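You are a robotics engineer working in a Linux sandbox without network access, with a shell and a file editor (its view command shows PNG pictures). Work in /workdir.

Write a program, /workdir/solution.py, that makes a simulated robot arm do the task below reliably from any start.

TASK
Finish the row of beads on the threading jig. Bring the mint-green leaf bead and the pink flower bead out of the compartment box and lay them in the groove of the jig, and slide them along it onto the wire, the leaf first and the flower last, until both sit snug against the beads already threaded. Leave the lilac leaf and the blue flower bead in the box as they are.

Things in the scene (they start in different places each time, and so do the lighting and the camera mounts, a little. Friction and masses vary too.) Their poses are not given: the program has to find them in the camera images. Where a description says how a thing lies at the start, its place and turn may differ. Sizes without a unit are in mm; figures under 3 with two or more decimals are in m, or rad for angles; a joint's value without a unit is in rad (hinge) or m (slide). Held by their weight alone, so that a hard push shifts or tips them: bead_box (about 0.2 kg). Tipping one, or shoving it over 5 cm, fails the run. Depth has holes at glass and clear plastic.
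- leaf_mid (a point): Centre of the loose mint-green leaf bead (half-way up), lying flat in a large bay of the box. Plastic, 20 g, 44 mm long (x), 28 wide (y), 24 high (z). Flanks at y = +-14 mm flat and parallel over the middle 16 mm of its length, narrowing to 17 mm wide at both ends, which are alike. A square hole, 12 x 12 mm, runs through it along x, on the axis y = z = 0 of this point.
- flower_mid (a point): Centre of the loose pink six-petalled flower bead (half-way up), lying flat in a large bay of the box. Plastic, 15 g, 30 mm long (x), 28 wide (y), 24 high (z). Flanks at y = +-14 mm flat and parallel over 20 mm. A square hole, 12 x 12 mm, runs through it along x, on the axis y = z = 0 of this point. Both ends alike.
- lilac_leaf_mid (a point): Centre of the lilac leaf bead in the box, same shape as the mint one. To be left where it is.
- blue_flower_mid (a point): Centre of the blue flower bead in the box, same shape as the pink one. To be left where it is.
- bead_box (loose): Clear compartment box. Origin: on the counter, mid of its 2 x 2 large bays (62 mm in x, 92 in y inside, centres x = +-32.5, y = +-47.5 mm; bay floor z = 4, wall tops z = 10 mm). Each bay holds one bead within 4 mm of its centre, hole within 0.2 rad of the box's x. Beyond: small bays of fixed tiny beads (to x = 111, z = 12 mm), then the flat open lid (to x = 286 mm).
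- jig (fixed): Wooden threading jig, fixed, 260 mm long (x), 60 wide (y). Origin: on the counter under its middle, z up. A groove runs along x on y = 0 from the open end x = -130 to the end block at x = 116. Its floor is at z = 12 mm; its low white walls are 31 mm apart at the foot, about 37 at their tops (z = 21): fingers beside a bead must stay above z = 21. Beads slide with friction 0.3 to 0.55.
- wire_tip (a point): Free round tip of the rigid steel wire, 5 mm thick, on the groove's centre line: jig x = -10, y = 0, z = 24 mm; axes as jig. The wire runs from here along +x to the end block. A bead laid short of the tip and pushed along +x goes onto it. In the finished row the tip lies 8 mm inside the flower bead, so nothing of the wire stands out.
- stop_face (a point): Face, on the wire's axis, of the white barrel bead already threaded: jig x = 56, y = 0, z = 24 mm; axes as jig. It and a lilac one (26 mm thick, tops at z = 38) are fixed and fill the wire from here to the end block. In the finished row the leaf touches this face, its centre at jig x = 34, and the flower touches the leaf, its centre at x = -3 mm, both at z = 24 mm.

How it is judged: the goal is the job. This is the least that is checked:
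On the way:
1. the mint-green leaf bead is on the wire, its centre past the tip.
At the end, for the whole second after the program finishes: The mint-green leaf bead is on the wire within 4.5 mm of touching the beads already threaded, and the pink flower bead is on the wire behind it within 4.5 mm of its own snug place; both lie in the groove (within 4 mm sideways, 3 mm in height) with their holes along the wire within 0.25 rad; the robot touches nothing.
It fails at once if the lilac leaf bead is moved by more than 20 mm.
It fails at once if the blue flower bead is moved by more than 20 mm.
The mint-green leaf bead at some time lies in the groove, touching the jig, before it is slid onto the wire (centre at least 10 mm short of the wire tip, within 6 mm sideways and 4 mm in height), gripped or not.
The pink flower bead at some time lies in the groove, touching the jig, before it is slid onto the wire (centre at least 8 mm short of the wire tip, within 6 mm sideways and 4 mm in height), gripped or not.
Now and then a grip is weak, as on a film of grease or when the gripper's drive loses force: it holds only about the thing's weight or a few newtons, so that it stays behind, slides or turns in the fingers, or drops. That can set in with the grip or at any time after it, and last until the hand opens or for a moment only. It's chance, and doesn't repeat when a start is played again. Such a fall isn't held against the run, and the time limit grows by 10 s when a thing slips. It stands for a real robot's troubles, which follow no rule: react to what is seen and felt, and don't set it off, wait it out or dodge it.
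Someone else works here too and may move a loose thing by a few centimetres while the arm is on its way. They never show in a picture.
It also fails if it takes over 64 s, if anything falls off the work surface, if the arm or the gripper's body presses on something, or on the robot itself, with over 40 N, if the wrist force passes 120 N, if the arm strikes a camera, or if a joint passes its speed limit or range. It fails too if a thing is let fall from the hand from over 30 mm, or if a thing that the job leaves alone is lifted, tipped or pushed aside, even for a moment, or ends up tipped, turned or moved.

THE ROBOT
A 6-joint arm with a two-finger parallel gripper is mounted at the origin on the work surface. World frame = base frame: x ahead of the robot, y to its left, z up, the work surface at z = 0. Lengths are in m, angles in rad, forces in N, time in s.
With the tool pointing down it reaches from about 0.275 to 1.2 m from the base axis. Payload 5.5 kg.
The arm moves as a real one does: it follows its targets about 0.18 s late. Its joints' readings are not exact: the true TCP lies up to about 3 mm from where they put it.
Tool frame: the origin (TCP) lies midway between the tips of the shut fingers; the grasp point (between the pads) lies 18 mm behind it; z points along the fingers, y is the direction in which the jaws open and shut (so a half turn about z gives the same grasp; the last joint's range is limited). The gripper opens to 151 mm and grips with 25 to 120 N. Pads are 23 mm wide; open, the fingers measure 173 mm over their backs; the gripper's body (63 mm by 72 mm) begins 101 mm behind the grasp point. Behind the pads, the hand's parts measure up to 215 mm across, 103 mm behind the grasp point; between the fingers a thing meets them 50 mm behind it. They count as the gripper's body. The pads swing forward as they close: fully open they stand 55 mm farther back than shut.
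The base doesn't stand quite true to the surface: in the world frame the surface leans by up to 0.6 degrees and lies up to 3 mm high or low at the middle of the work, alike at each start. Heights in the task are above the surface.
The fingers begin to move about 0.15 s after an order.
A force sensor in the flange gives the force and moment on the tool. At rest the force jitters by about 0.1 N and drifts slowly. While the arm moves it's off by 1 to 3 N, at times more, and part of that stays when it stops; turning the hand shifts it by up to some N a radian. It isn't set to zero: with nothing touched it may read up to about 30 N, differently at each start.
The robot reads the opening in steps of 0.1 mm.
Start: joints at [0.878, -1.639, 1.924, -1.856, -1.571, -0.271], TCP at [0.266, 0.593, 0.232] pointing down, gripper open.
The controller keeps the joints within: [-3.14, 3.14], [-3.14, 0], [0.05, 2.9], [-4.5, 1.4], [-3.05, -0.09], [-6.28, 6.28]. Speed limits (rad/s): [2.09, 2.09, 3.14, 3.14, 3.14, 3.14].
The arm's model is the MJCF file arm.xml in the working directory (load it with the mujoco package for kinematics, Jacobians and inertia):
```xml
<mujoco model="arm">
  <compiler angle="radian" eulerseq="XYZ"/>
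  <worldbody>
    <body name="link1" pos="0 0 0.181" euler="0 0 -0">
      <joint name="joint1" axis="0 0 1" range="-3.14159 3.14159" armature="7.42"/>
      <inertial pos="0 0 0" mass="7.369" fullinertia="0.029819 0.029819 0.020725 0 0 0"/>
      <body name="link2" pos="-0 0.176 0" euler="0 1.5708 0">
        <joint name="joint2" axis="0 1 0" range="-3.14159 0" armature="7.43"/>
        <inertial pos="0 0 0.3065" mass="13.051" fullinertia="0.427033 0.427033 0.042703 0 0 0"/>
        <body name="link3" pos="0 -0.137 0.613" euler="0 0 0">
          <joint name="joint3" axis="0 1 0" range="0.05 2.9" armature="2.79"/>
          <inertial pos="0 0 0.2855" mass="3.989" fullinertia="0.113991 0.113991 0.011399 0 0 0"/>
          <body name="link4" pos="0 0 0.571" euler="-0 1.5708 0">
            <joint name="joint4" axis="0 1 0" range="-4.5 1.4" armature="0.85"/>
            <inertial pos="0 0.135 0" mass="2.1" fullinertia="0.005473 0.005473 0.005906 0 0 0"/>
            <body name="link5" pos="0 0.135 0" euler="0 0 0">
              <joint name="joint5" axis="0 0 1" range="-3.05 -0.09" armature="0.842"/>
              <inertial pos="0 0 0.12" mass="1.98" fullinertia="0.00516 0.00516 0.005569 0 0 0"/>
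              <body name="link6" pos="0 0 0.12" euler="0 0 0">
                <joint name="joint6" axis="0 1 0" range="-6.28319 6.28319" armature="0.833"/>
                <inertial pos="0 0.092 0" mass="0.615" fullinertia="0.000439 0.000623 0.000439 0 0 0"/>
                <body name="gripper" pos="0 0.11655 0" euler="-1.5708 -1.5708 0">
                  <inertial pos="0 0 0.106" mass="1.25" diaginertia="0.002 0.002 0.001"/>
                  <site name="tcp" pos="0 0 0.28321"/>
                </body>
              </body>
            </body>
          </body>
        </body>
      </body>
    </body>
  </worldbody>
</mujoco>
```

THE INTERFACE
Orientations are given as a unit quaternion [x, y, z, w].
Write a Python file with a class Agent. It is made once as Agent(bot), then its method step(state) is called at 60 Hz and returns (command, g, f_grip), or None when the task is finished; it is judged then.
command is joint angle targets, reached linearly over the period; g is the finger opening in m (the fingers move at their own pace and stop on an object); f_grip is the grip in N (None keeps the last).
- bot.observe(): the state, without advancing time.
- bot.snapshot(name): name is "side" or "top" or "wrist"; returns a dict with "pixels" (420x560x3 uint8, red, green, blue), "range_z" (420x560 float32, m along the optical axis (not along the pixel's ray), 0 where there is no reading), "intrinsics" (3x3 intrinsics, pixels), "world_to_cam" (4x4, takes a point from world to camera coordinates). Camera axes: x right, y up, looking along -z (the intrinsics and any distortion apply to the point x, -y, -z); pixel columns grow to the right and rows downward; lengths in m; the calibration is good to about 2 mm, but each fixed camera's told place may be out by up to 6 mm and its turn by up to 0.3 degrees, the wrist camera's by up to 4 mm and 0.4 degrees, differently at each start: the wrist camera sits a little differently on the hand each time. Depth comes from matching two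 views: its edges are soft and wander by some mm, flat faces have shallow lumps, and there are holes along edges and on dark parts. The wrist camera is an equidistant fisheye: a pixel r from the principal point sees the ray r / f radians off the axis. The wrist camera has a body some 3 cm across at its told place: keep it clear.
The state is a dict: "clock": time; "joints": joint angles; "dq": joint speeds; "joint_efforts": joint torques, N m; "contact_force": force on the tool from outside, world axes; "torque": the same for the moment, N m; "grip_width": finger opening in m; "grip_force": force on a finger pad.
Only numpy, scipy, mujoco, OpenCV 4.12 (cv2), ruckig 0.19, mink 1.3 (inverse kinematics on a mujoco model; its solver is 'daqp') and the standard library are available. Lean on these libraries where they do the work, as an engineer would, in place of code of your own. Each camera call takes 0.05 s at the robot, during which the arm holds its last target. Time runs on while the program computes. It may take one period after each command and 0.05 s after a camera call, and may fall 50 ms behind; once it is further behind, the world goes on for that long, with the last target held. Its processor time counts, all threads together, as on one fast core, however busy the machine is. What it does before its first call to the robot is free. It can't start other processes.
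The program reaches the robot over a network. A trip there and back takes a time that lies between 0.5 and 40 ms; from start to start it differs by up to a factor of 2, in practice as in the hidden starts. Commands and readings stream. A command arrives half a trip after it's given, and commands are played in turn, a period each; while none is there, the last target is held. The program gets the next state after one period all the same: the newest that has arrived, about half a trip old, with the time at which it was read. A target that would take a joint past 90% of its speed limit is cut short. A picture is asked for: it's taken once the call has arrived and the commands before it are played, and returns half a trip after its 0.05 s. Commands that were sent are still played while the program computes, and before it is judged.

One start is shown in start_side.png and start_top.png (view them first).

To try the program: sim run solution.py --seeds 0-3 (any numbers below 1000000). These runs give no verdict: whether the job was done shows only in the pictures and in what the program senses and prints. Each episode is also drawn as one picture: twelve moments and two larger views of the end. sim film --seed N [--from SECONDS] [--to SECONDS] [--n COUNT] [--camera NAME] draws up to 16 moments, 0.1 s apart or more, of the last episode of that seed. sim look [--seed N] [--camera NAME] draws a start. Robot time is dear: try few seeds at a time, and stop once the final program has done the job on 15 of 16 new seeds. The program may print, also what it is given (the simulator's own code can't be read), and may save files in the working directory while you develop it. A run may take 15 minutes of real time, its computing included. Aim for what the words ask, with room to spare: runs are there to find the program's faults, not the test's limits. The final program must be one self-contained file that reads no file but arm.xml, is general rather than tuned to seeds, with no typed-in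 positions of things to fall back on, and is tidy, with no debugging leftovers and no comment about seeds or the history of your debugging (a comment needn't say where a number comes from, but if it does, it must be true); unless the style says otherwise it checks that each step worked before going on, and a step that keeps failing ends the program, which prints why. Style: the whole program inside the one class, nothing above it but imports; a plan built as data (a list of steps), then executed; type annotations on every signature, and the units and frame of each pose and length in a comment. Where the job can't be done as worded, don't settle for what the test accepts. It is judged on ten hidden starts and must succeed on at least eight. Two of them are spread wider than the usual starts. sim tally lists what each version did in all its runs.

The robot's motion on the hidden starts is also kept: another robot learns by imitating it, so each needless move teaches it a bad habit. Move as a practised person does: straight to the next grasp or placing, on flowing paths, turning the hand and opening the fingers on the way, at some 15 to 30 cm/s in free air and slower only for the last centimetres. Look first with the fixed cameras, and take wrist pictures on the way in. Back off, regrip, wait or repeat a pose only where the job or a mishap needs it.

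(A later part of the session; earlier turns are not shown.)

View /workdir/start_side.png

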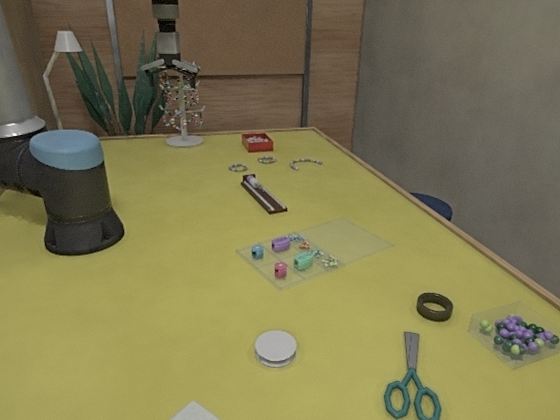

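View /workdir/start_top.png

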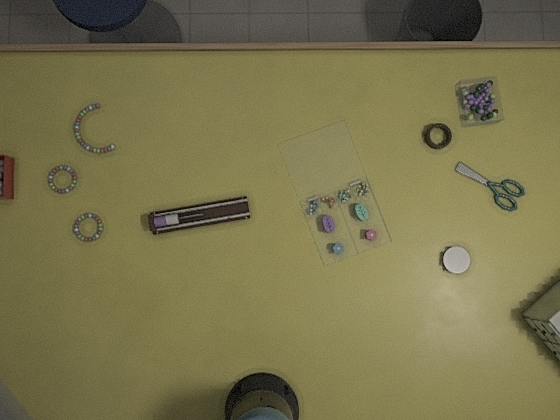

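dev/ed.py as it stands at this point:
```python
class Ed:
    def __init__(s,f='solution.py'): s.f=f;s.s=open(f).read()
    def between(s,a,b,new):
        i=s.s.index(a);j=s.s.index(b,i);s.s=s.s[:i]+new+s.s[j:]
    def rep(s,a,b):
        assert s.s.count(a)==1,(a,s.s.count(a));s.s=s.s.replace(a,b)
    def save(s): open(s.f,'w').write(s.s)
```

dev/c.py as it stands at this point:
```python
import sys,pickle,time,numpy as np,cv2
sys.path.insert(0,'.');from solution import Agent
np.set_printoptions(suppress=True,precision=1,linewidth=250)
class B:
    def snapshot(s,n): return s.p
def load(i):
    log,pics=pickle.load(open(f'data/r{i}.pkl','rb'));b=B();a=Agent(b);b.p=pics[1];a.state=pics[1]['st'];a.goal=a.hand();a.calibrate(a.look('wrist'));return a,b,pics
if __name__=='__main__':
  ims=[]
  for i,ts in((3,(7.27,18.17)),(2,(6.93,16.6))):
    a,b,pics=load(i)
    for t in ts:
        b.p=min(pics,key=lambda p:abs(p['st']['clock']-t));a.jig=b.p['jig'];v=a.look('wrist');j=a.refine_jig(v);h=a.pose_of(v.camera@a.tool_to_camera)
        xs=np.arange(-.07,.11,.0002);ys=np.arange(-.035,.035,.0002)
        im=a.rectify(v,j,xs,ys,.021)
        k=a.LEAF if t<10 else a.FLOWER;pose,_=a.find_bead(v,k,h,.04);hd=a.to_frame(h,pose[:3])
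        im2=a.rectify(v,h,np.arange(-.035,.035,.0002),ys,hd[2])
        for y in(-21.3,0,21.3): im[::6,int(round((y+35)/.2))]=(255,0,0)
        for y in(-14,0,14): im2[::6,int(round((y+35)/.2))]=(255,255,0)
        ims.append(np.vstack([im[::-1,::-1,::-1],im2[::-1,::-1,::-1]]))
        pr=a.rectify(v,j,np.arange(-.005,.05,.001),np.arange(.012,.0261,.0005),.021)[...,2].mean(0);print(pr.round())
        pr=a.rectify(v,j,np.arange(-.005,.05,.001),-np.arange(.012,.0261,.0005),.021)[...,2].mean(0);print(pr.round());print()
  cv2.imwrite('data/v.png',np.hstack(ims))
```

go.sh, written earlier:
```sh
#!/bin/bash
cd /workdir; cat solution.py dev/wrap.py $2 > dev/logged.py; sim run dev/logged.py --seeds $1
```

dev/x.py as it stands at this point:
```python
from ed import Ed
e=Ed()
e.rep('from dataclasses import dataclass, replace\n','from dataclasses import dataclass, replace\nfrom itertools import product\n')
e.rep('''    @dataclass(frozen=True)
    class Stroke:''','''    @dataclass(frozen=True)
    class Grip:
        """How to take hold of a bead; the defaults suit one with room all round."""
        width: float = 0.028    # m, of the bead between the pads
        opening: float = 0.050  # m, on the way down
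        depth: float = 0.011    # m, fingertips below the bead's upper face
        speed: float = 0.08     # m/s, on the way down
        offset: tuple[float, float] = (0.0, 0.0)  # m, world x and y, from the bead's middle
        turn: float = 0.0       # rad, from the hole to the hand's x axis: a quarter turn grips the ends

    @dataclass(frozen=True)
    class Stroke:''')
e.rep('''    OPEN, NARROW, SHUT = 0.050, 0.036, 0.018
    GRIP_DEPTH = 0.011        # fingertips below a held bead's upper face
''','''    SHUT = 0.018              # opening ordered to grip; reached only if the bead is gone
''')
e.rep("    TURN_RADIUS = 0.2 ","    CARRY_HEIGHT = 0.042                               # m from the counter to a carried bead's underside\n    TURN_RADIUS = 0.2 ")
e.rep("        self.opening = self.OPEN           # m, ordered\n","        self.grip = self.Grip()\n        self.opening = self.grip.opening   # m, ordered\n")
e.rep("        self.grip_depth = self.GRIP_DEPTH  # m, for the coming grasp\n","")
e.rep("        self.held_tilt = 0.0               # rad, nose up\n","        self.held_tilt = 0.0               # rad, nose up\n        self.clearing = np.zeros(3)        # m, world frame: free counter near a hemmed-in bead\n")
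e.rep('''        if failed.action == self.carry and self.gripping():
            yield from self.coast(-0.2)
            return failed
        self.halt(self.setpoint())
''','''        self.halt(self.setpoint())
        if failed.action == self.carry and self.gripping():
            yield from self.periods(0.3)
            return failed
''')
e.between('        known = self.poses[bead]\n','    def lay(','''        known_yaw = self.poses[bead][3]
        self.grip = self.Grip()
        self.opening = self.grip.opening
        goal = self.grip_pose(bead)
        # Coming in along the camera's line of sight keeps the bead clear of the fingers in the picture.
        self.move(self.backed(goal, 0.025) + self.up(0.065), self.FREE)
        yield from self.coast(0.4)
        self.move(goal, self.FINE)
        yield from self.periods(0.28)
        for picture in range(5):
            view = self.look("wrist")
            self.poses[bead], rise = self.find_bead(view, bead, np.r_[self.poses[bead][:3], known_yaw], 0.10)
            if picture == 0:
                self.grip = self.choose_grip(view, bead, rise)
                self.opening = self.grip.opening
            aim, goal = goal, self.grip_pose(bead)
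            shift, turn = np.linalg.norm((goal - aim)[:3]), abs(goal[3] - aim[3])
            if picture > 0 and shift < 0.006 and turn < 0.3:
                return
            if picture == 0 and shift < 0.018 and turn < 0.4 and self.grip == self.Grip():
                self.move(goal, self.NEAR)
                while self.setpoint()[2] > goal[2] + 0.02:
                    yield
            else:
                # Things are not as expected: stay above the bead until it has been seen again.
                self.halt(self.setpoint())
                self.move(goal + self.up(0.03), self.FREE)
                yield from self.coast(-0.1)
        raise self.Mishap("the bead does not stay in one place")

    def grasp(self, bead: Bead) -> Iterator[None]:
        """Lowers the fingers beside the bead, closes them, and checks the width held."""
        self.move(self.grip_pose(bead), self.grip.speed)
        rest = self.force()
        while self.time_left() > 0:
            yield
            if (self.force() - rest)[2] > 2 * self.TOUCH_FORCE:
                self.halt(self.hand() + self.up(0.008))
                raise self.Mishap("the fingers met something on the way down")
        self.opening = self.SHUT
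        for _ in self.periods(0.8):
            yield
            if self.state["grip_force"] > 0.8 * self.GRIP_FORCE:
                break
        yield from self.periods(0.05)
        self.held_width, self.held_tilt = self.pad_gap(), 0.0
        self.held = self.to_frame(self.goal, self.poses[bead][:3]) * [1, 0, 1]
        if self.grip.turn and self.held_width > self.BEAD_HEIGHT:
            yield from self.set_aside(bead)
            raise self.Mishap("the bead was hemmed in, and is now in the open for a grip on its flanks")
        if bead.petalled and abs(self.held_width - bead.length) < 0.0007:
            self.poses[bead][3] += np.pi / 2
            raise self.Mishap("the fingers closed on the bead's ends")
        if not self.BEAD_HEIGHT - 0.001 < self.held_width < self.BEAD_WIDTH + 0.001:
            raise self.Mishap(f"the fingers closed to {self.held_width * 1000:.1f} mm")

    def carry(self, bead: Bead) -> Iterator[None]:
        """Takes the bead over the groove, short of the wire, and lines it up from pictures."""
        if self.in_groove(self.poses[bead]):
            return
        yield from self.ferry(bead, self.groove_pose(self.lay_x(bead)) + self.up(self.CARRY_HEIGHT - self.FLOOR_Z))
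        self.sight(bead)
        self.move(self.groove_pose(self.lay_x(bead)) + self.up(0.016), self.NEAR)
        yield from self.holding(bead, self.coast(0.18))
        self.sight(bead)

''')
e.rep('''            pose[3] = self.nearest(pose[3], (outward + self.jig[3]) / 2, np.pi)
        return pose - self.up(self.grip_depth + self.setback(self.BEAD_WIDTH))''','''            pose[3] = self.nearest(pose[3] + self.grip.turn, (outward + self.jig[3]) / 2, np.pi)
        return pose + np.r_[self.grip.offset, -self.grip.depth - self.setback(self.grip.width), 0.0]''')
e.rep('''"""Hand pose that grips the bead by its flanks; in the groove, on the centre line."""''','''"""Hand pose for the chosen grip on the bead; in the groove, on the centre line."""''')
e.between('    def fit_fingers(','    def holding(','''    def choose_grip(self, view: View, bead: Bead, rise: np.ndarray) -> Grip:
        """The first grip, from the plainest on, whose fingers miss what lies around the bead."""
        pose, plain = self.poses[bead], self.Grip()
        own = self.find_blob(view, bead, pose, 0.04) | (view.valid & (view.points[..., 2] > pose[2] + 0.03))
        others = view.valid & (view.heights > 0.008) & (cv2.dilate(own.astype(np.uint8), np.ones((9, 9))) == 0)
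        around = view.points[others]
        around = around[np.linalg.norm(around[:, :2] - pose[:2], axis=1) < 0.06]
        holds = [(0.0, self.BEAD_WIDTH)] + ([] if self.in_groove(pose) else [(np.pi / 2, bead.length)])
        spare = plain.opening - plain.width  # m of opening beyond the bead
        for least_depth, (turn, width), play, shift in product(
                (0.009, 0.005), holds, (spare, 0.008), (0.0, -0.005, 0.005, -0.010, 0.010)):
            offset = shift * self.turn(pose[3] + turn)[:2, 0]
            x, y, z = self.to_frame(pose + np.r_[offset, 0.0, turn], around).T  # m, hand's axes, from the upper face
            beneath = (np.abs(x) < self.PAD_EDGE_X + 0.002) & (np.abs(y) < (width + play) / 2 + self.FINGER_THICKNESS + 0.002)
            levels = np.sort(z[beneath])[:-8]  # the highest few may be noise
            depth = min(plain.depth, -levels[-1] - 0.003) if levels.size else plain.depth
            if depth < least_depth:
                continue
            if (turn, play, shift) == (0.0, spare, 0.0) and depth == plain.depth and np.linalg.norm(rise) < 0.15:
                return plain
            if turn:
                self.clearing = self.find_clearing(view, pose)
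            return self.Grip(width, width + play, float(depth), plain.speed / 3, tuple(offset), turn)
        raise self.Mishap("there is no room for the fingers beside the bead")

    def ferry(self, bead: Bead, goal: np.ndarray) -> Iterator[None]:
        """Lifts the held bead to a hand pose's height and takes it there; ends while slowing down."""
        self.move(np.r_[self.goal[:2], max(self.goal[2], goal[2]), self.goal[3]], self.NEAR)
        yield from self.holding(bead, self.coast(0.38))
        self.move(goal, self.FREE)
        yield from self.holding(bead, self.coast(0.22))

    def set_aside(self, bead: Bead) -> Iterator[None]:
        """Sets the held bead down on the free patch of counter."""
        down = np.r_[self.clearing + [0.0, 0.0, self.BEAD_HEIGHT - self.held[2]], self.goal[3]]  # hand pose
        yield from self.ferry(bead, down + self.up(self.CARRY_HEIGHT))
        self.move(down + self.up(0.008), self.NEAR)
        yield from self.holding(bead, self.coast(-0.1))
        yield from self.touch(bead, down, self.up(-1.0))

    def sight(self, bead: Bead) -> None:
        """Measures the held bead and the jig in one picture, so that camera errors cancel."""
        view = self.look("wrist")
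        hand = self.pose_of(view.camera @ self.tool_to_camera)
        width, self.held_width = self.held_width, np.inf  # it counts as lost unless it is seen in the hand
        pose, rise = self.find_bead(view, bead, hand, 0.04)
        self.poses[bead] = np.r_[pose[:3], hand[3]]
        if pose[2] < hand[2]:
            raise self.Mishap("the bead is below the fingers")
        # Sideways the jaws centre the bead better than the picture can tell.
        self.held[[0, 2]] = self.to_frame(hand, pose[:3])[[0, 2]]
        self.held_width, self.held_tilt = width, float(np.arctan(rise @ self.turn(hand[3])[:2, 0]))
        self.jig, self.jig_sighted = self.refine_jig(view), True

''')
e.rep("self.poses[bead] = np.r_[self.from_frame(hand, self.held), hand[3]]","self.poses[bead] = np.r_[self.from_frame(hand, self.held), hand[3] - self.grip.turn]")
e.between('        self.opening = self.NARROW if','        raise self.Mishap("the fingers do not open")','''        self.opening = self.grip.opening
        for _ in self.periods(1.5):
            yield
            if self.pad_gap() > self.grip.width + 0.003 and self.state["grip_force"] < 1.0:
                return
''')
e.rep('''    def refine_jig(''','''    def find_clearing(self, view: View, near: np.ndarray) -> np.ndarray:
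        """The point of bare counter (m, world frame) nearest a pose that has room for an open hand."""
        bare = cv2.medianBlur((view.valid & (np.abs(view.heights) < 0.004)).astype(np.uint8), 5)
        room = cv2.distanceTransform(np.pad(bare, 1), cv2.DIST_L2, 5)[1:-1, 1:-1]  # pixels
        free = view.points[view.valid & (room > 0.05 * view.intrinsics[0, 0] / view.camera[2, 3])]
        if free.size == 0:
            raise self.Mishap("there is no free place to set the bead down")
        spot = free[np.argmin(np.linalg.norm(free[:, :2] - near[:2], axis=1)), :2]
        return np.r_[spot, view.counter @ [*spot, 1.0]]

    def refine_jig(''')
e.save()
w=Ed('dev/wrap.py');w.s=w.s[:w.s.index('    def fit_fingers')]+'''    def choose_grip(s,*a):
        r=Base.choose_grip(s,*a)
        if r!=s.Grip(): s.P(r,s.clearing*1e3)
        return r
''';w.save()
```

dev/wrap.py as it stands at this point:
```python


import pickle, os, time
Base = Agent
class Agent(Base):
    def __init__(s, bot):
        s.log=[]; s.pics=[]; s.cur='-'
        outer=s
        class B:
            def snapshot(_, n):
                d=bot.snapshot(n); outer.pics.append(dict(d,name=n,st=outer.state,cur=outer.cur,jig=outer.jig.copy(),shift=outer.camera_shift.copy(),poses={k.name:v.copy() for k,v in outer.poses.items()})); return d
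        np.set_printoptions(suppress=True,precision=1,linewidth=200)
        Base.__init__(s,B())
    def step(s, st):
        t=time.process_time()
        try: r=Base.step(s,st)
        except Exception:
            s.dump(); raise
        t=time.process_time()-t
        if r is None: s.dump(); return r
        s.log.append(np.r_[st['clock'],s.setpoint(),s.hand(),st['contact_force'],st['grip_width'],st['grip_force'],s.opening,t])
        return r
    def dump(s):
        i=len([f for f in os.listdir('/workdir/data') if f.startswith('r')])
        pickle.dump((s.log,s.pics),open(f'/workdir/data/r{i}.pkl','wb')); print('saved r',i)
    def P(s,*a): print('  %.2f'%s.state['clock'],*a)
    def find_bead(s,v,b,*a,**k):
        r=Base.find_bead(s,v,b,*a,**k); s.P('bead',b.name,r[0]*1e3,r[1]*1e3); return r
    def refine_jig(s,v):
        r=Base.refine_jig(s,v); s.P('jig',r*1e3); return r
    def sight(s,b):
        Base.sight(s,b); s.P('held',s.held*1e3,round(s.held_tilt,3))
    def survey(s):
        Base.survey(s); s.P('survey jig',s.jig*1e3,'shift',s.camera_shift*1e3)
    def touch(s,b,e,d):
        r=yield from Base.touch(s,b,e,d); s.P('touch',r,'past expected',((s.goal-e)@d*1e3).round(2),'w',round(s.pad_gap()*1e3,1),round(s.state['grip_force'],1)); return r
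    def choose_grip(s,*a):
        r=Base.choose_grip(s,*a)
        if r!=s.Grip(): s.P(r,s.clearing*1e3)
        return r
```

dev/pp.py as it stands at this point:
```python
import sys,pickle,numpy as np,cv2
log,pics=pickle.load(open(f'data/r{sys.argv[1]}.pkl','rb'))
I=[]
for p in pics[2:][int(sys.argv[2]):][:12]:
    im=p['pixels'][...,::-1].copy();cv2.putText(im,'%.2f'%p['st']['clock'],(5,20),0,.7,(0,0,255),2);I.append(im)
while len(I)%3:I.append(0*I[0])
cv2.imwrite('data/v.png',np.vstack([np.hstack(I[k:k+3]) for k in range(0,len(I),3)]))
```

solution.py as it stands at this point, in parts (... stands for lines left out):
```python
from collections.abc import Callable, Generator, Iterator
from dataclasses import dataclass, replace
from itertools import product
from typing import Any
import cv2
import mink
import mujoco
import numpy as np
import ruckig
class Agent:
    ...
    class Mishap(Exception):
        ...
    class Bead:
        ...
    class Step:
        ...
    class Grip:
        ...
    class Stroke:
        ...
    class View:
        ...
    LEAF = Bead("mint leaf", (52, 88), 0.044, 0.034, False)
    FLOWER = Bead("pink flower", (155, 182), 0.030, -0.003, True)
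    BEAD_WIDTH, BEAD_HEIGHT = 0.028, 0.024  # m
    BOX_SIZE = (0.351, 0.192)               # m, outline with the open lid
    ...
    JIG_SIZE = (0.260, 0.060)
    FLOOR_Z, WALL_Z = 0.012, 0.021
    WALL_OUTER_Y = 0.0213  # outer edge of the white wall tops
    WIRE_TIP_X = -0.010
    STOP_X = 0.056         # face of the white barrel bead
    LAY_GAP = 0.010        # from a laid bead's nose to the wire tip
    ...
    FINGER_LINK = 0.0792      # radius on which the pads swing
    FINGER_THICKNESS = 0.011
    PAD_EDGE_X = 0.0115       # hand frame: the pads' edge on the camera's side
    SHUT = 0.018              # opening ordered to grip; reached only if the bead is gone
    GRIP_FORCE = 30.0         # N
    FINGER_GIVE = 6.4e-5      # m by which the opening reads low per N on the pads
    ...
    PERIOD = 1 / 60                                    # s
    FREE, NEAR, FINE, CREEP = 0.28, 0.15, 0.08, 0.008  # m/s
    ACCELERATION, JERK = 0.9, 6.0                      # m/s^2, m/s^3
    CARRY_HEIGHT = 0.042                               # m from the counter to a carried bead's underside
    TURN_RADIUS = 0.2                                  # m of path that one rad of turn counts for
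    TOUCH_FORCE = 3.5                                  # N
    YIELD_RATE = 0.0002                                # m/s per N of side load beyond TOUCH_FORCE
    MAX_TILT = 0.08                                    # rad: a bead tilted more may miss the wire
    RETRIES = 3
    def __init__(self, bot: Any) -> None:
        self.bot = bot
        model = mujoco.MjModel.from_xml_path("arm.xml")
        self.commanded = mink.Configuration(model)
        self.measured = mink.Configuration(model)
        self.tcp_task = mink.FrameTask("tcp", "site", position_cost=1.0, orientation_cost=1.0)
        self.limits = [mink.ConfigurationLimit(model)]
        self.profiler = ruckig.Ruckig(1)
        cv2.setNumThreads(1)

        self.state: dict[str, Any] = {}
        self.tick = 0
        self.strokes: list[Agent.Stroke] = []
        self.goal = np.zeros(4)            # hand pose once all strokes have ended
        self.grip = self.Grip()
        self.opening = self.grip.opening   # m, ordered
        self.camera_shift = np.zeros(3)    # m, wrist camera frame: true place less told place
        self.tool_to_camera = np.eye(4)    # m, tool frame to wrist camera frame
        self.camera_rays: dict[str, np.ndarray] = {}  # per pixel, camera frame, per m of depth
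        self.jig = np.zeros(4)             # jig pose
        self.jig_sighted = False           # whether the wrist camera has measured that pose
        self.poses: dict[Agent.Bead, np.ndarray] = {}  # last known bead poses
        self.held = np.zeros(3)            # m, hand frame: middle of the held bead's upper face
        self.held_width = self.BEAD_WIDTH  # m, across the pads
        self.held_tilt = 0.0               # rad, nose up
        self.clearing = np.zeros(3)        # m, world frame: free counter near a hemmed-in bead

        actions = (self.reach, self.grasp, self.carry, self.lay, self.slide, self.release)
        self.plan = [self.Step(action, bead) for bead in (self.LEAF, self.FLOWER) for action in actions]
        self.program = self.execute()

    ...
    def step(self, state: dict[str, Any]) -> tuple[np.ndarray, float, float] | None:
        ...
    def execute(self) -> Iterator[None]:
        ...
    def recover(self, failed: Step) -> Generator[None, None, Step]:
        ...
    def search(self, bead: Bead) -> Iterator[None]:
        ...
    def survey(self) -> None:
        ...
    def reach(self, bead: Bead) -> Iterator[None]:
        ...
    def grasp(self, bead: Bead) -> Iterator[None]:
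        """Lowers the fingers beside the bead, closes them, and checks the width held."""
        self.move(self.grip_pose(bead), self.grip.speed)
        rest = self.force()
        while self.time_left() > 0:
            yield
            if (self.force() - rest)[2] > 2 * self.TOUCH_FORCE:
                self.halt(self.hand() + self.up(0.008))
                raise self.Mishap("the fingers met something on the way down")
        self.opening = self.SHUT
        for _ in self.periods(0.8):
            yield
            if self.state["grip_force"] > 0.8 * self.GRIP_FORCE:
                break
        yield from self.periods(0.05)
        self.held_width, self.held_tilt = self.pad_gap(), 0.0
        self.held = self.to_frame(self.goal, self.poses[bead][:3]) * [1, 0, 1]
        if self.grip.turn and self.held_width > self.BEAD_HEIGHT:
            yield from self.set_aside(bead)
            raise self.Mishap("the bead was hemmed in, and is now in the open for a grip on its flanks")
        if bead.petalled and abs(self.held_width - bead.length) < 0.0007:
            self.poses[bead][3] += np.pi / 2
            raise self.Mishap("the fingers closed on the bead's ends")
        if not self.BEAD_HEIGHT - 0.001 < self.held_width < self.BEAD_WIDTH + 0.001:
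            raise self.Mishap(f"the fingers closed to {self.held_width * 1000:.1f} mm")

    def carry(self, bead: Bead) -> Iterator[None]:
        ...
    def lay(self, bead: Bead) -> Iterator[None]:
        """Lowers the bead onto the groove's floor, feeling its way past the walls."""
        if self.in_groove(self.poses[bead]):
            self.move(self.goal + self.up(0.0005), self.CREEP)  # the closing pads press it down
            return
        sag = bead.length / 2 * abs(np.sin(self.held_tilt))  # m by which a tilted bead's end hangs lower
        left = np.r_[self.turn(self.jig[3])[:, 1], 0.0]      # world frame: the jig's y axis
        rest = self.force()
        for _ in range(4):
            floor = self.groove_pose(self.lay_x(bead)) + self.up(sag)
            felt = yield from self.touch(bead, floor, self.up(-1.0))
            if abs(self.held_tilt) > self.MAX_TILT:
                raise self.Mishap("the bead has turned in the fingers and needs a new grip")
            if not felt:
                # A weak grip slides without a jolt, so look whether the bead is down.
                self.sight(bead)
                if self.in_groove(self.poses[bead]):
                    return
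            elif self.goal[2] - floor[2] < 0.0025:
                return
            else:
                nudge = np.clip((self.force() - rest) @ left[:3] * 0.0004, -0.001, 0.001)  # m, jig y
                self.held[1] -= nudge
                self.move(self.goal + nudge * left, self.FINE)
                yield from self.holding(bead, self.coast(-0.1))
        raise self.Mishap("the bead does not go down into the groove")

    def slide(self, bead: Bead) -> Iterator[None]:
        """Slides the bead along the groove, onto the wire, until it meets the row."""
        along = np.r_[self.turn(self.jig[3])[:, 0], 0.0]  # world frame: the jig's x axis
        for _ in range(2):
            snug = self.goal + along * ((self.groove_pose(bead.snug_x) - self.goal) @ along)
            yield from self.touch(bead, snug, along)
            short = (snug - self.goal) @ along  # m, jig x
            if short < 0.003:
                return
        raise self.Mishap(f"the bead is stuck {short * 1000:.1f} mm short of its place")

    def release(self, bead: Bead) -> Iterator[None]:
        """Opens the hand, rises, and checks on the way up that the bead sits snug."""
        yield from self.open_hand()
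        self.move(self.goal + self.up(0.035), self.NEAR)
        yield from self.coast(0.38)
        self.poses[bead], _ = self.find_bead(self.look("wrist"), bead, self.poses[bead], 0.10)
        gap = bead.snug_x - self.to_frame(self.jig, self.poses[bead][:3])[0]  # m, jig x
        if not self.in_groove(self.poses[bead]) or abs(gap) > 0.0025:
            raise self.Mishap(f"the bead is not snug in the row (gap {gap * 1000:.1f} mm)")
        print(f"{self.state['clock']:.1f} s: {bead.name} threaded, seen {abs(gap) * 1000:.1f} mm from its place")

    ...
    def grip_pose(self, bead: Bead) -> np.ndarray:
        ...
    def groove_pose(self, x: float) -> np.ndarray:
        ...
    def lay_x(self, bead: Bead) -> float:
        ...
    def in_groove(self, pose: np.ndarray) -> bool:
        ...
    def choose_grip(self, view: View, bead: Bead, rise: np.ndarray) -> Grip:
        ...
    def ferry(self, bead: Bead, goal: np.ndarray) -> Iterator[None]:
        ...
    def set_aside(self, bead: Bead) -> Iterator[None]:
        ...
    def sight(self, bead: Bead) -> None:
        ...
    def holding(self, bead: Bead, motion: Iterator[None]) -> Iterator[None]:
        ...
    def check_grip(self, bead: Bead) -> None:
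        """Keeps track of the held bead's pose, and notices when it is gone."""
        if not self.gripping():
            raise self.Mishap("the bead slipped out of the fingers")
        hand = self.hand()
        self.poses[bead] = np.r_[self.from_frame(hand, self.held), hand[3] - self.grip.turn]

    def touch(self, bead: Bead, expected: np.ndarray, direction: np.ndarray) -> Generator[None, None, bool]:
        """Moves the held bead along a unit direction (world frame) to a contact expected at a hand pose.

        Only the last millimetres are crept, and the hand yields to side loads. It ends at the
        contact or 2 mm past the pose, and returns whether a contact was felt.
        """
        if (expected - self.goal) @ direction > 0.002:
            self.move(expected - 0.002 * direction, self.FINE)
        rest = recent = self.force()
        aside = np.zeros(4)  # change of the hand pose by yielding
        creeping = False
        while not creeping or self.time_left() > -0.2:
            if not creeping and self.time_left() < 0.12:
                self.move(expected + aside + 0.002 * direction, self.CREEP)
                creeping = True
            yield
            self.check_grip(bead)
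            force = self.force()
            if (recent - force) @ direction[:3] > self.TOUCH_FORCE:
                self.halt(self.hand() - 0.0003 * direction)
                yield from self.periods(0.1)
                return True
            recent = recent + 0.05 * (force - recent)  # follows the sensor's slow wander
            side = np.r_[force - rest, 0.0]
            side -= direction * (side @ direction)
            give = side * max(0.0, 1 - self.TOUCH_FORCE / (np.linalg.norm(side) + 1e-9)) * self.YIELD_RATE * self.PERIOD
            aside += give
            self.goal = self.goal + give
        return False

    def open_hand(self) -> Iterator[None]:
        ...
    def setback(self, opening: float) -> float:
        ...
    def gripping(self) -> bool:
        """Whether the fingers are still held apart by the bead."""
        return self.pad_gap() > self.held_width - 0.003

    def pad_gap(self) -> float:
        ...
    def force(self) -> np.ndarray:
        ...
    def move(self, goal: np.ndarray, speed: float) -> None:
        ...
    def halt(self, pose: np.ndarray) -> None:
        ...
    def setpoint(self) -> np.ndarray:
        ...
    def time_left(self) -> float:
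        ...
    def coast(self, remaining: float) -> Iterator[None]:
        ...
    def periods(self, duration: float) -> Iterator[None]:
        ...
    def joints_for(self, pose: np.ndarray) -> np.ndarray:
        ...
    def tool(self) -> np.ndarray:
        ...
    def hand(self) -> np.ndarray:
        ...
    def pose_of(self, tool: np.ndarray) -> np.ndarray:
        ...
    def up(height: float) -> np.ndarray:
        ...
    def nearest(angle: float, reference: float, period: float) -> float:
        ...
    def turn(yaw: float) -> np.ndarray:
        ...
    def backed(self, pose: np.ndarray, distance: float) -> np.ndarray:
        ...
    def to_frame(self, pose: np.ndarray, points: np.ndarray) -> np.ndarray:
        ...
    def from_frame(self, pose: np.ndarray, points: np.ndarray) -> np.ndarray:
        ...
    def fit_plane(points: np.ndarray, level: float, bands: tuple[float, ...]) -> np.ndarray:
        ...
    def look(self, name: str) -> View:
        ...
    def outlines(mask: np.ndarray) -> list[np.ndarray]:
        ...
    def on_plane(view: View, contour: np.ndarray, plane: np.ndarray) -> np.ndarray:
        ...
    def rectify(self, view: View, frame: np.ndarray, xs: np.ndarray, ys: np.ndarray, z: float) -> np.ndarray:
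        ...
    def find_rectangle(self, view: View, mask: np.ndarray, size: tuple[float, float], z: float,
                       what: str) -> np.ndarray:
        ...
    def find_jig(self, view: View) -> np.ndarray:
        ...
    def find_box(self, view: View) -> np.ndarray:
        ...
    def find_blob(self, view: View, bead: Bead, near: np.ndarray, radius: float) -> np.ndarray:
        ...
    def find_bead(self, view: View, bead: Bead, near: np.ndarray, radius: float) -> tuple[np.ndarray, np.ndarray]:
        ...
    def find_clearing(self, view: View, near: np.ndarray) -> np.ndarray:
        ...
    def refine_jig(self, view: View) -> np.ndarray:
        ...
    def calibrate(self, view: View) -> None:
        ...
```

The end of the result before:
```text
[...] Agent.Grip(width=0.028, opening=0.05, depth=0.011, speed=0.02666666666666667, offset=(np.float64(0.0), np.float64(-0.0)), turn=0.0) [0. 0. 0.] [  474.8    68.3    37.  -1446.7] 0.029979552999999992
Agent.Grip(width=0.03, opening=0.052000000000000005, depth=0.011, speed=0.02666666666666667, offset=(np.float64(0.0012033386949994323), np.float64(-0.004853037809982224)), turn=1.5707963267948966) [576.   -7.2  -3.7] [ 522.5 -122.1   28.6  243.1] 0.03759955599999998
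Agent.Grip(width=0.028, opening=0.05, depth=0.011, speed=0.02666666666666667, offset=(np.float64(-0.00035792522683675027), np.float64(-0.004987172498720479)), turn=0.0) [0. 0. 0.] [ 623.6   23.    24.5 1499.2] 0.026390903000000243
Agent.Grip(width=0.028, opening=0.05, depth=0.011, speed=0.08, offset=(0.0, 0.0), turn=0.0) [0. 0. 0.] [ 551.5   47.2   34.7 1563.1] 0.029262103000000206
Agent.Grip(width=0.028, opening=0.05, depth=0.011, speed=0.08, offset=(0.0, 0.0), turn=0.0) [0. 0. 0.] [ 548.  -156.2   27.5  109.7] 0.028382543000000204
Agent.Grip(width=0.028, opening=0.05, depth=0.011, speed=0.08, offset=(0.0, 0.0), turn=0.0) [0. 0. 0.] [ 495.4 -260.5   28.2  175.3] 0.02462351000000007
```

```bash
cd /workdir; sed -i 's/if self.grip.turn and self.held_width > self.BEAD_HEIGHT:/if self.grip.turn and self.held_width > self.SHUT + 0.003:/' solution.py; dev/go.sh 6,7,10,11 dev/drop.py | sed 's/np.float64//g'
```

```text
seed 6: ran (31.09 s)
  peaks (forces smoothed over 0.04 s; joint_speed as a share of its limit): {'wrist_N': 11.1, 'joint_speed': 0.42}
  printed:
      0.00 survey jig [ 581.6  117.9    0.  1481.1] shift [ 0.1  1.3 -3. ]
      3.33 bead mint leaf [ 385.8 -183.6   28.8  310.3] [-0.2 -8.3]
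      3.83 bead mint leaf [ 386.3 -183.6   28.7  315.3] [1.  2.4]
      5.82 INJECT drop mint leaf 0.6
    6.2 s: carry (mint leaf): the bead slipped out of the fingers
      7.35 bead mint leaf [ 528.3   -8.4   23.1 1295.4] [-10.9  10.5]
      7.35 Agent.Grip(width=0.028, opening=0.05, depth=0.011, speed=0.02666666666666667, offset=((-0.0027195998492107816), (-0.009623085610144631)), turn=0.0) [0. 0. 0.]
      8.22 bead mint leaf [ 529.1   -7.8   22.8 1288.2] [-20.1   4.2]
      10.80 bead mint leaf [ 557.9   41.4   65.  1453.2] [-0.1  0.2]
    10.8 s: carry (mint leaf): the groove's walls are not to be seen
      11.30 bead mint leaf [ 573.    69.2   65.5 1480.2] [-1.7 -2.2]
      11.30 jig [ 587.3  116.9   -2.2 1465.8]
      11.30 held [10.8  0.  11.6] -0.002
      11.64 bead mint leaf [ 577.8   74.3   63.  1508.1] [-7.6 -3. ]
      11.64 jig [ 587.3  116.9   -2.3 1465.8]
      11.64 held [10.8  0.  11.6] -0.004
      12.58 touch True past expected -0.38 w 27.9 30.6
      14.33 touch True past expected 0.56 w 27.8 30.3
      14.73 bead mint leaf [ 590.6  150.9   33.5 1479. ] [-3.1  2.5]
    14.7 s: mint leaf threaded, seen 0.2 mm from its place
      16.82 bead pink flower [ 408.  -276.5   28.8  289.5] [ -6.  -30.6]
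      17.33 bead pink flower [ 408.4 -276.8   28.7  291.6] [-5.2  5. ]
      18.79 INJECT drop pink flower 0.14
    19.1 s: carry (pink flower): the bead slipped out of the fingers
      20.32 bead pink flower [ 443.7 -198.5   31.1  670.9] [  35.9 -168.8]
      20.32 Agent.Grip(width=0.028, opening=0.05, depth=0.011, speed=0.02666666666666667, offset=((-0.003916348284660318), (-0.0031084105445127724)), turn=0.0) [0. 0. 0.]
      21.15 bead pink flower [ 444.2 -198.2   30.9  684.7] [  28.  -181.4]
      24.40 bead pink flower [ 564.2   42.8   62.5 1361. ] [ 128.4 -126.7]
      24.40 jig [ 587.3  116.8   -2.5 1461.6]
      24.40 held [ 6.4 -0.  11.5] -0.096
      24.71 bead pink flower [ 581.2   78.9   60.4 1476.7] [ 135.9 -110.9]
      24.71 jig [ 587.5  116.7   -2.2 1465.3]
      24.71 held [ 6.5 -0.  11.4] -0.094
      25.48 touch True past expected -1.81 w 28.6 30.0
    25.5 s: lay (pink flower): the bead has turned in the fingers and needs a new grip
      26.52 bead pink flower [ 584.4   79.9   34.  1503.3] [ 1.9 -1.7]
      27.03 bead pink flower [ 584.7   80.4   34.  1478.9] [-11.9   9.8]
      28.94 touch True past expected -0.57 w 28.1 30.6
      29.34 bead pink flower [ 587.3  114.4   33.8 1481.8] [-3.3  3.5]
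    29.3 s: pink flower threaded, seen 0.6 mm from its place
    Done: both beads are snug on the wire.
    saved r 13
seed 7: ran (46.15 s)
  peaks (forces smoothed over 0.04 s; joint_speed as a share of its limit): {'wrist_N': 13.16, 'joint_speed': 0.44}
  printed:
      0.00 survey jig [ 458.   129.    -0.  1738.9] shift [ 2.4  0.8 -1.6]
      3.31 bead mint leaf [ 481.6 -178.8   26.5 -555.4] [-3.4 -9.5]
      3.83 bead mint leaf [ 482.2 -178.8   26.7 -562.6] [-0.4  3.8]
      6.53 INJECT drop mint leaf 0.87
      6.77 bead mint leaf [ 465.5   64.3   46.8 1524.1] [38.9  0.2]
    6.8 s: carry (mint leaf): the bead is below the fingers
      7.88 bead mint leaf [  474.7    68.4    36.9 -1420.9] [-310.7  -38.4]
      7.88 Agent.Grip(width=0.028, opening=0.05, depth=0.011, speed=0.02666666666666667, offset=((0.0), (-0.0)), turn=0.0) [0. 0. 0.]
      8.66 bead mint leaf [  474.6    68.6    37.3 -1445.9] [-315.4  -43.7]
    10.3 s: grasp (mint leaf): the fingers closed to 29.3 mm
      11.42 bead mint leaf [  474.9    68.9    35.9 -1457.2] [-180.8  -37.1]
      11.42 Agent.Grip(width=0.028, opening=0.05, depth=0.011, speed=0.02666666666666667, offset=((0.0), (-0.0)), turn=0.0) [0. 0. 0.]
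      12.13 bead mint leaf [  474.7    69.1    36.2 -1377.3] [-175.7  -27.7]
    13.8 s: grasp (mint leaf): the fingers closed to 29.2 mm
      14.89 bead mint leaf [  472.6    68.2    33.7 -1475.4] [-4.4 -3.5]
      15.40 bead mint leaf [  472.8    68.6    33.8 -1454.7] [4.3 0.1]
      16.68 bead mint leaf [  471.6    72.     50.5 -1426.7] [2.5 2.5]
      16.68 jig [ 461.3  127.    -2.6 1764. ]
      16.68 held [ 0.9  0.  11.9] 0.002
      17.02 bead mint leaf [  466.8    85.7    61.7 -1389.6] [-6.9  4.9]
      17.02 jig [ 461.3  127.3   -2.5 1765.4]
      17.02 held [ 1.   0.  11.9] 0.006
      17.93 touch True past expected -0.59 w 28.1 31.0
      19.62 touch True past expected -0.02 w 28.1 30.4
      20.02 bead mint leaf [  455.    160.3    33.6 -1348. ] [-8.8  2.5]
    20.0 s: mint leaf threaded, seen 0.5 mm from its place
      22.02 bead pink flower [ 535.7 -206.8   26.1 2681.5] [ 2.7 13. ]
      22.53 bead pink flower [ 536.5 -206.6   26.3 2696. ] [-2.4  9.4]
    23.8 s: carry (pink flower): the bead slipped out of the fingers
      24.77 bead pink flower [ 535.9 -206.7   26.3 -413.4] [-14.7  14.1]
      25.28 bead pink flower [ 536.3 -206.4   26.3 -444.7] [-2.5 19.8]
      27.70 INJECT drop pink flower 0.72
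    28.0 s: carry (pink flower): the bead slipped out of the fingers
      29.18 bead pink flower [ 475.5   31.7   37.2 1285.3] [285.5 -71.7]
      29.18 Agent.Grip(width=0.028, opening=0.05, depth=0.011, speed=0.02666666666666667, offset=((0.0), (0.0)), turn=0.0) [0. 0. 0.]
      29.99 bead pink flower [ 475.7   32.2   37.2 1302. ] [291.5 -70.5]
    31.7 s: grasp (pink flower): the fingers closed on the bead's ends
      33.77 bead pink flower [ 475.8   31.9   37.2 2384.1] [239.2 -45.1]
      33.77 Agent.Grip(width=0.028, opening=0.05, depth=0.011, speed=0.02666666666666667, offset=((-0.0), (0.0)), turn=0.0) [0. 0. 0.]
      36.30 bead pink flower [ 476.3   32.2   37.1 2399.8] [268.7 -67.8]
    38.0 s: grasp (pink flower): the fingers closed to 30.9 mm
      39.02 bead pink flower [ 476.3   31.3   36.8 2373.3] [272.3 -50.6]
      39.02 Agent.Grip(width=0.028, opening=0.05, depth=0.011, speed=0.02666666666666667, offset=((-0.0), (0.0)), turn=0.0) [0. 0. 0.]
      39.74 bead pink flower [ 476.4   31.2   37.  2394.5] [267.1 -54.9]
    41.4 s: grasp (pink flower): the fingers closed to 31.1 mm
      42.47 bead pink flower [ 476.6   30.    36.8 2398.2] [259.4 -37.8]
      42.47 Agent.Grip(width=0.028, opening=0.05, depth=0.011, speed=0.02666666666666667, offset=((-0.0), (0.0)), turn=0.0) [0. 0. 0.]
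      43.17 bead pink flower [ 476.6   30.5   36.8 2437.4] [256.1 -53.5]
    44.8 s: grasp (pink flower): the fingers closed to 31.0 mm
    Giving up: 4 failures of grasp (pink flower): the fingers closed to 31.0 mm
    saved r 15
seed 10: ran (27.7 s)
  peaks (forces smoothed over 0.04 s; joint_speed as a share of its limit): {'wrist_N': 11.64, 'joint_speed': 0.36}
  printed:
      0.00 survey jig [ 470.8   67.6    0.  1761.8] shift [3.9 2.  2.1]
      3.69 bead mint leaf [ 517.6 -274.9   27.1 -176.4] [-4.3 -6.8]
      4.21 bead mint leaf [ 517.6 -274.7   27.2 -156.5] [-1.3 -3.5]
      5.60 INJECT drop mint leaf 0.09
    5.9 s: carry (mint leaf): the bead slipped out of the fingers
      7.05 bead mint leaf [ 516.7 -196.4   26.3  -20.9] [-21.   -5.5]
      7.94 bead mint leaf [ 517.7 -196.8   26.3  -20.3] [-19.9  -5.4]
      10.78 bead mint leaf [ 483.7   -0.8   69.4 1551.8] [ 13.8 -34.9]
      10.78 jig [ 472.6   66.5   -1.8 1773.2]
      10.78 held [ 1.6  0.  11.8] -0.034
      11.11 bead mint leaf [  479.2    24.9    66.9 -1396.9] [ 17.5 -42.4]
      11.11 jig [ 472.6   65.9   -1.7 1773.2]
      11.11 held [ 1.9  0.  11.7] -0.045
      12.21 touch True past expected 0.96 w 24.1 30.5
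      14.04 touch False past expected 2.0 w 24.1 30.0
      14.47 bead mint leaf [  465.    101.1    37.6 -1399.5] [ 11.2 -41.1]
    14.5 s: mint leaf threaded, seen 2.0 mm from its place
      16.23 bead pink flower [ 452.4 -268.9   27.5 3226.6] [-26.1   5.7]
      16.73 bead pink flower [ 452.6 -269.    27.6 3193.3] [-12.9  -4.4]
      18.45 INJECT drop pink flower 0.37
    18.8 s: carry (pink flower): the bead slipped out of the fingers
      19.95 bead pink flower [ 471.  -132.7   23.1  713.4] [12.2  8.8]
      20.82 bead pink flower [ 471.9 -131.8   23.1  719.9] [ -2.5 -11.6]
      23.12 bead pink flower [ 477.8   -2.6   63.6 1561.1] [12.6  7.1]
      23.12 jig [ 472.6   66.7   -1.8 1772.6]
      23.12 held [ 0.8  0.  11.8] 0.007
      23.43 bead pink flower [ 478.8   28.4   61.8 1790.8] [15.8 -9.2]
      23.43 jig [ 472.4   66.4   -1.7 1772.6]
      23.43 held [ 0.8  0.  11.8] -0.012
      24.35 touch True past expected -0.57 w 28.2 31.0
      25.55 touch True past expected 0.38 w 28.1 30.1
      25.95 bead pink flower [ 472.9   63.1   34.4 1802. ] [ 3.4 -6.5]
    25.9 s: pink flower threaded, seen 0.3 mm from its place
    Done: both beads are snug on the wire.
    saved r 12
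seed 11: ran (29.33 s)
  peaks (forces smoothed over 0.04 s; joint_speed as a share of its limit): {'wrist_N': 11.84, 'joint_speed': 0.41}
  printed:
      0.00 survey jig [ 413.3  143.2    0.  1338.6] shift [-0.3  3.1  1.9]
      4.08 bead mint leaf [ 433.6 -404.7   29.  -195.8] [1.3 0.5]
      4.59 bead mint leaf [ 434.4 -403.9   28.8 -195.6] [-1.9  1.9]
      7.13 INJECT drop mint leaf 0.7
    7.5 s: carry (mint leaf): the bead slipped out of the fingers
      8.67 bead mint leaf [ 418.   -22.2   24.4 1100.3] [-3.6  2.6]
      9.54 bead mint leaf [ 418.2  -21.4   24.1 1105.7] [ 4.5 -0.4]
      11.54 bead mint leaf [ 409.6   60.1   65.1 1276.8] [1.6 3.8]
      11.54 jig [ 420.2  140.2   -0.9 1336.1]
      11.54 held [ 0.6  0.  11.6] 0.004
      11.88 bead mint leaf [ 405.6   98.5   63.  1359.8] [4.8 3. ]
      11.88 jig [ 421.8  140.9   -0.6 1346.9]
      11.88 held [ 0.7  0.  11.6] 0.004
      12.80 touch True past expected -0.41 w 28.1 30.8
      14.52 touch True past expected 0.35 w 28.0 30.2
      14.92 bead mint leaf [ 429.   174.2   34.9 1353.5] [2.4 5.6]
    14.9 s: mint leaf threaded, seen 0.1 mm from its place
      16.99 bead pink flower [ 388.4 -297.5   29.1 3094.8] [-6.1 22.9]
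      17.50 bead pink flower [ 388.9 -296.7   29.  3060.6] [-4.7  6.1]
      19.53 INJECT drop pink flower 0.53
    19.9 s: carry (pink flower): the bead slipped out of the fingers
      21.05 bead pink flower [411.2 -53.9  24.5 697.1] [-12.6   1.3]
      21.93 bead pink flower [411.4 -53.3  24.2 697.5] [-11.8   6.6]
      24.03 bead pink flower [ 414.5   61.7   64.7 1163.7] [-8.4 -4.4]
      24.03 jig [ 410.7   97.8   -1.  1346.8]
      24.03 held [ 0.7  0.  11.7] -0.007
      24.56 bead pink flower [ 408.9   86.2   58.3 1360.9] [-5.4 -1.2]
      24.56 jig [ 421.2  138.8   -0.2 1344.8]
      24.56 held [ 0.7  0.  11.7] -0.002
      25.89 touch True past expected -0.05 w 28.1 30.9
      27.18 touch False past expected 2.0 w 28.1 30.6
      27.57 bead pink flower [ 421.1  137.4   35.2 1356.9] [-12.3   8.4]
    27.6 s: pink flower threaded, seen 1.6 mm from its place
    Done: both beads are snug on the wire.
    saved r 14
seed 6 drawn, picture: /workdir/pics/film_19_6.png
seed 7 drawn, picture: /workdir/pics/film_19_7.png
seed 10 drawn, picture: /workdir/pics/film_19_10.png
seed 11 drawn, picture: /workdir/pics/film_19_11.png
4 run
```

```bash
cd /workdir; cat > dev/x.py <<'E'
from ed import Ed
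e=Ed()
e.rep('''a quarter turn grips the ends
''','''a quarter turn grips the ends
        clearing: tuple[float, float, float] | None = None  # m, world frame: where to set it down if need be
''')
e.rep("        self.clearing = np.zeros(3)        # m, world frame: free counter near a hemmed-in bead\n","")
e.between('        if self.grip.turn and self.held_width','    def carry(','''        if self.held_width < self.BEAD_HEIGHT - 0.001:
            raise self.Mishap("the fingers closed on nothing")
        if self.held_width < self.BEAD_WIDTH + 0.001 and not self.grip.turn:
            return
        if self.grip.clearing is not None:
            yield from self.set_aside(bead)
            raise self.Mishap("the bead lay awkwardly, and is now in the open for a grip on its flanks")
        if bead.petalled and not self.in_groove(self.poses[bead]):
            self.poses[bead][3] += 1.4  # rad: the hole must run between another pair of petals
        raise self.Mishap(f"the fingers closed to {self.held_width * 1000:.1f} mm, not on the flanks")

''')
e.rep('''        self.sight(bead)
        self.move(self.groove_pose(self.lay_x(bead)) + self.up(0.016), self.NEAR)''','''        self.sight(bead)
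        self.move(self.groove_pose(self.lay_x(bead)) + self.up(0.016), self.NEAR)''')
e.rep('''        holds = [(0.0, self.BEAD_WIDTH)] + ([] if self.in_groove(pose) else [(np.pi / 2, bead.length)])
''','''        threaded = self.in_groove(pose) and self.to_frame(self.jig, pose[:3])[0] + bead.length / 2 > self.WIRE_TIP_X
        tilted = np.linalg.norm(rise) > 0.12 and not threaded
        holds = [(0.0, self.BEAD_WIDTH)] + ([] if self.in_groove(pose) else [(np.pi / 2, bead.length)])
''')
e.between('            if (turn, play, shift) ==','        raise self.Mishap("there is no room','''            if (turn, play, shift, depth) == (0.0, spare, 0.0, plain.depth) and not tilted:
                return plain
            clearing = tuple(self.find_clearing(view, pose)) if turn or tilted else None
            return self.Grip(width, width + play, float(depth), plain.speed / 3, tuple(offset), turn, clearing)
''')
e.rep("np.r_[self.clearing + [0.0, 0.0, self.BEAD_HEIGHT - self.held[2]], self.goal[3]]  # hand pose","np.r_[self.grip.clearing, self.goal[3]] + self.up(self.BEAD_HEIGHT - self.held[2])  # hand pose")
e.rep('''        self.move(down + self.up(0.008), self.NEAR)
        yield from self.holding(bead, self.coast(-0.1))
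        yield from self.touch(bead, down, self.up(-1.0))''','''        self.move(down + self.up(0.012), self.NEAR)
        yield from self.holding(bead, self.coast(-0.1))
        yield from self.touch(bead, down + self.up(0.008), self.up(-1.0), 0.010)  # a tilted bead touches early''')
e.rep("self.touch(bead, floor, self.up(-1.0))","self.touch(bead, floor, self.up(-1.0), 0.002)")
e.rep("self.touch(bead, snug, along)","self.touch(bead, snug, along, 0.004)")
e.rep("direction: np.ndarray) -> Generator[None, None, bool]:","direction: np.ndarray,\n              overrun: float) -> Generator[None, None, bool]:")
e.rep("contact or 2 mm past the pose, and","contact or the overrun (m) past the pose, and")
e.rep("expected + aside + 0.002 * direction","expected + aside + overrun * direction")
e.rep("abs(gap) > 0.0025","abs(gap) > 0.003")
e.rep("self.coast(0.22))","self.coast(0.18))")
e.rep('''        self.jig, self.jig_sighted = self.refine_jig(view), True
''','''        if bead == self.LEAF:  # later the leaf covers the stop, and the jig does not move
            self.jig, self.jig_sighted = self.refine_jig(view), True
''')
e.rep('''"""Measures the held bead and the jig in one picture, so that camera errors cancel."""''','''"""Measures how the bead sits in the hand, and where the jig is, from one wrist picture."""''')
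e.rep("        return self.pad_gap() > self.held_width - 0.003","        return self.pad_gap() > min(self.held_width, self.grip.width) - 0.003 and self.held_width < np.inf")
e.save()
# a lost bead is a flag of its own
e=Ed()
e.rep("        return self.pad_gap() > min(self.held_width, self.grip.width) - 0.003 and self.held_width < np.inf","        return self.in_hand and self.pad_gap() > min(self.held_width, self.grip.width) - 0.003")
e.rep("        width, self.held_width = self.held_width, np.inf  # it counts as lost unless it is seen in the hand\n","        self.in_hand = False  # until it is seen there\n")
e.rep("        self.held_width, self.held_tilt = width, float(","        self.in_hand, self.held_tilt = True, float(")
e.rep("        self.held_width, self.held_tilt = self.pad_gap(), 0.0\n","        self.in_hand, self.held_width, self.held_tilt = True, self.pad_gap(), 0.0\n")
e.rep("        self.held = np.zeros(3) ","        self.in_hand = False\n        self.held = np.zeros(3) ")
e.save()
w=Ed('dev/wrap.py');w.rep("s.P(r,s.clearing*1e3)","s.P('GRIP',np.array([r.width,r.opening,r.depth,*r.offset,r.turn])*1e3,r.clearing and np.array(r.clearing)*1e3)");w.rep("touch(s,b,e,d):","touch(s,b,e,d,o):");w.rep("touch(s,b,e,d);","touch(s,b,e,d,o);");w.save()
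E
python dev/x.py; cat > dev/g.py <<'E'
from c import *
I=[]
for i,t in((13,10.8),(14,11.54),(15,16.68)):
    a,b,pics=load(i);b.p=min(pics,key=lambda p:abs(p['st']['clock']-t));a.jig=b.p['jig'];v=a.look('wrist');I.append(v.rgb[...,::-1])
    print(a.to_frame(a.jig,a.pose_of(v.camera@a.tool_to_camera)[:3])*1e3)
    try:print(a.refine_jig(v)*1e3)
    except a.Mishap as m:print(m)
cv2.imwrite('data/v.png',np.hstack(I))
E
python dev/g.py
```

View /workdir/data/v.png

```text
[-89.   17.4  53.3]
the groove's walls are not to be seen
[-82.3 -15.6  53.5]
[ 420.2  140.2   -0.9 1336.1]
[-59.4  -3.9  38.6]
[ 461.3  127.    -2.6 1764. ]
```

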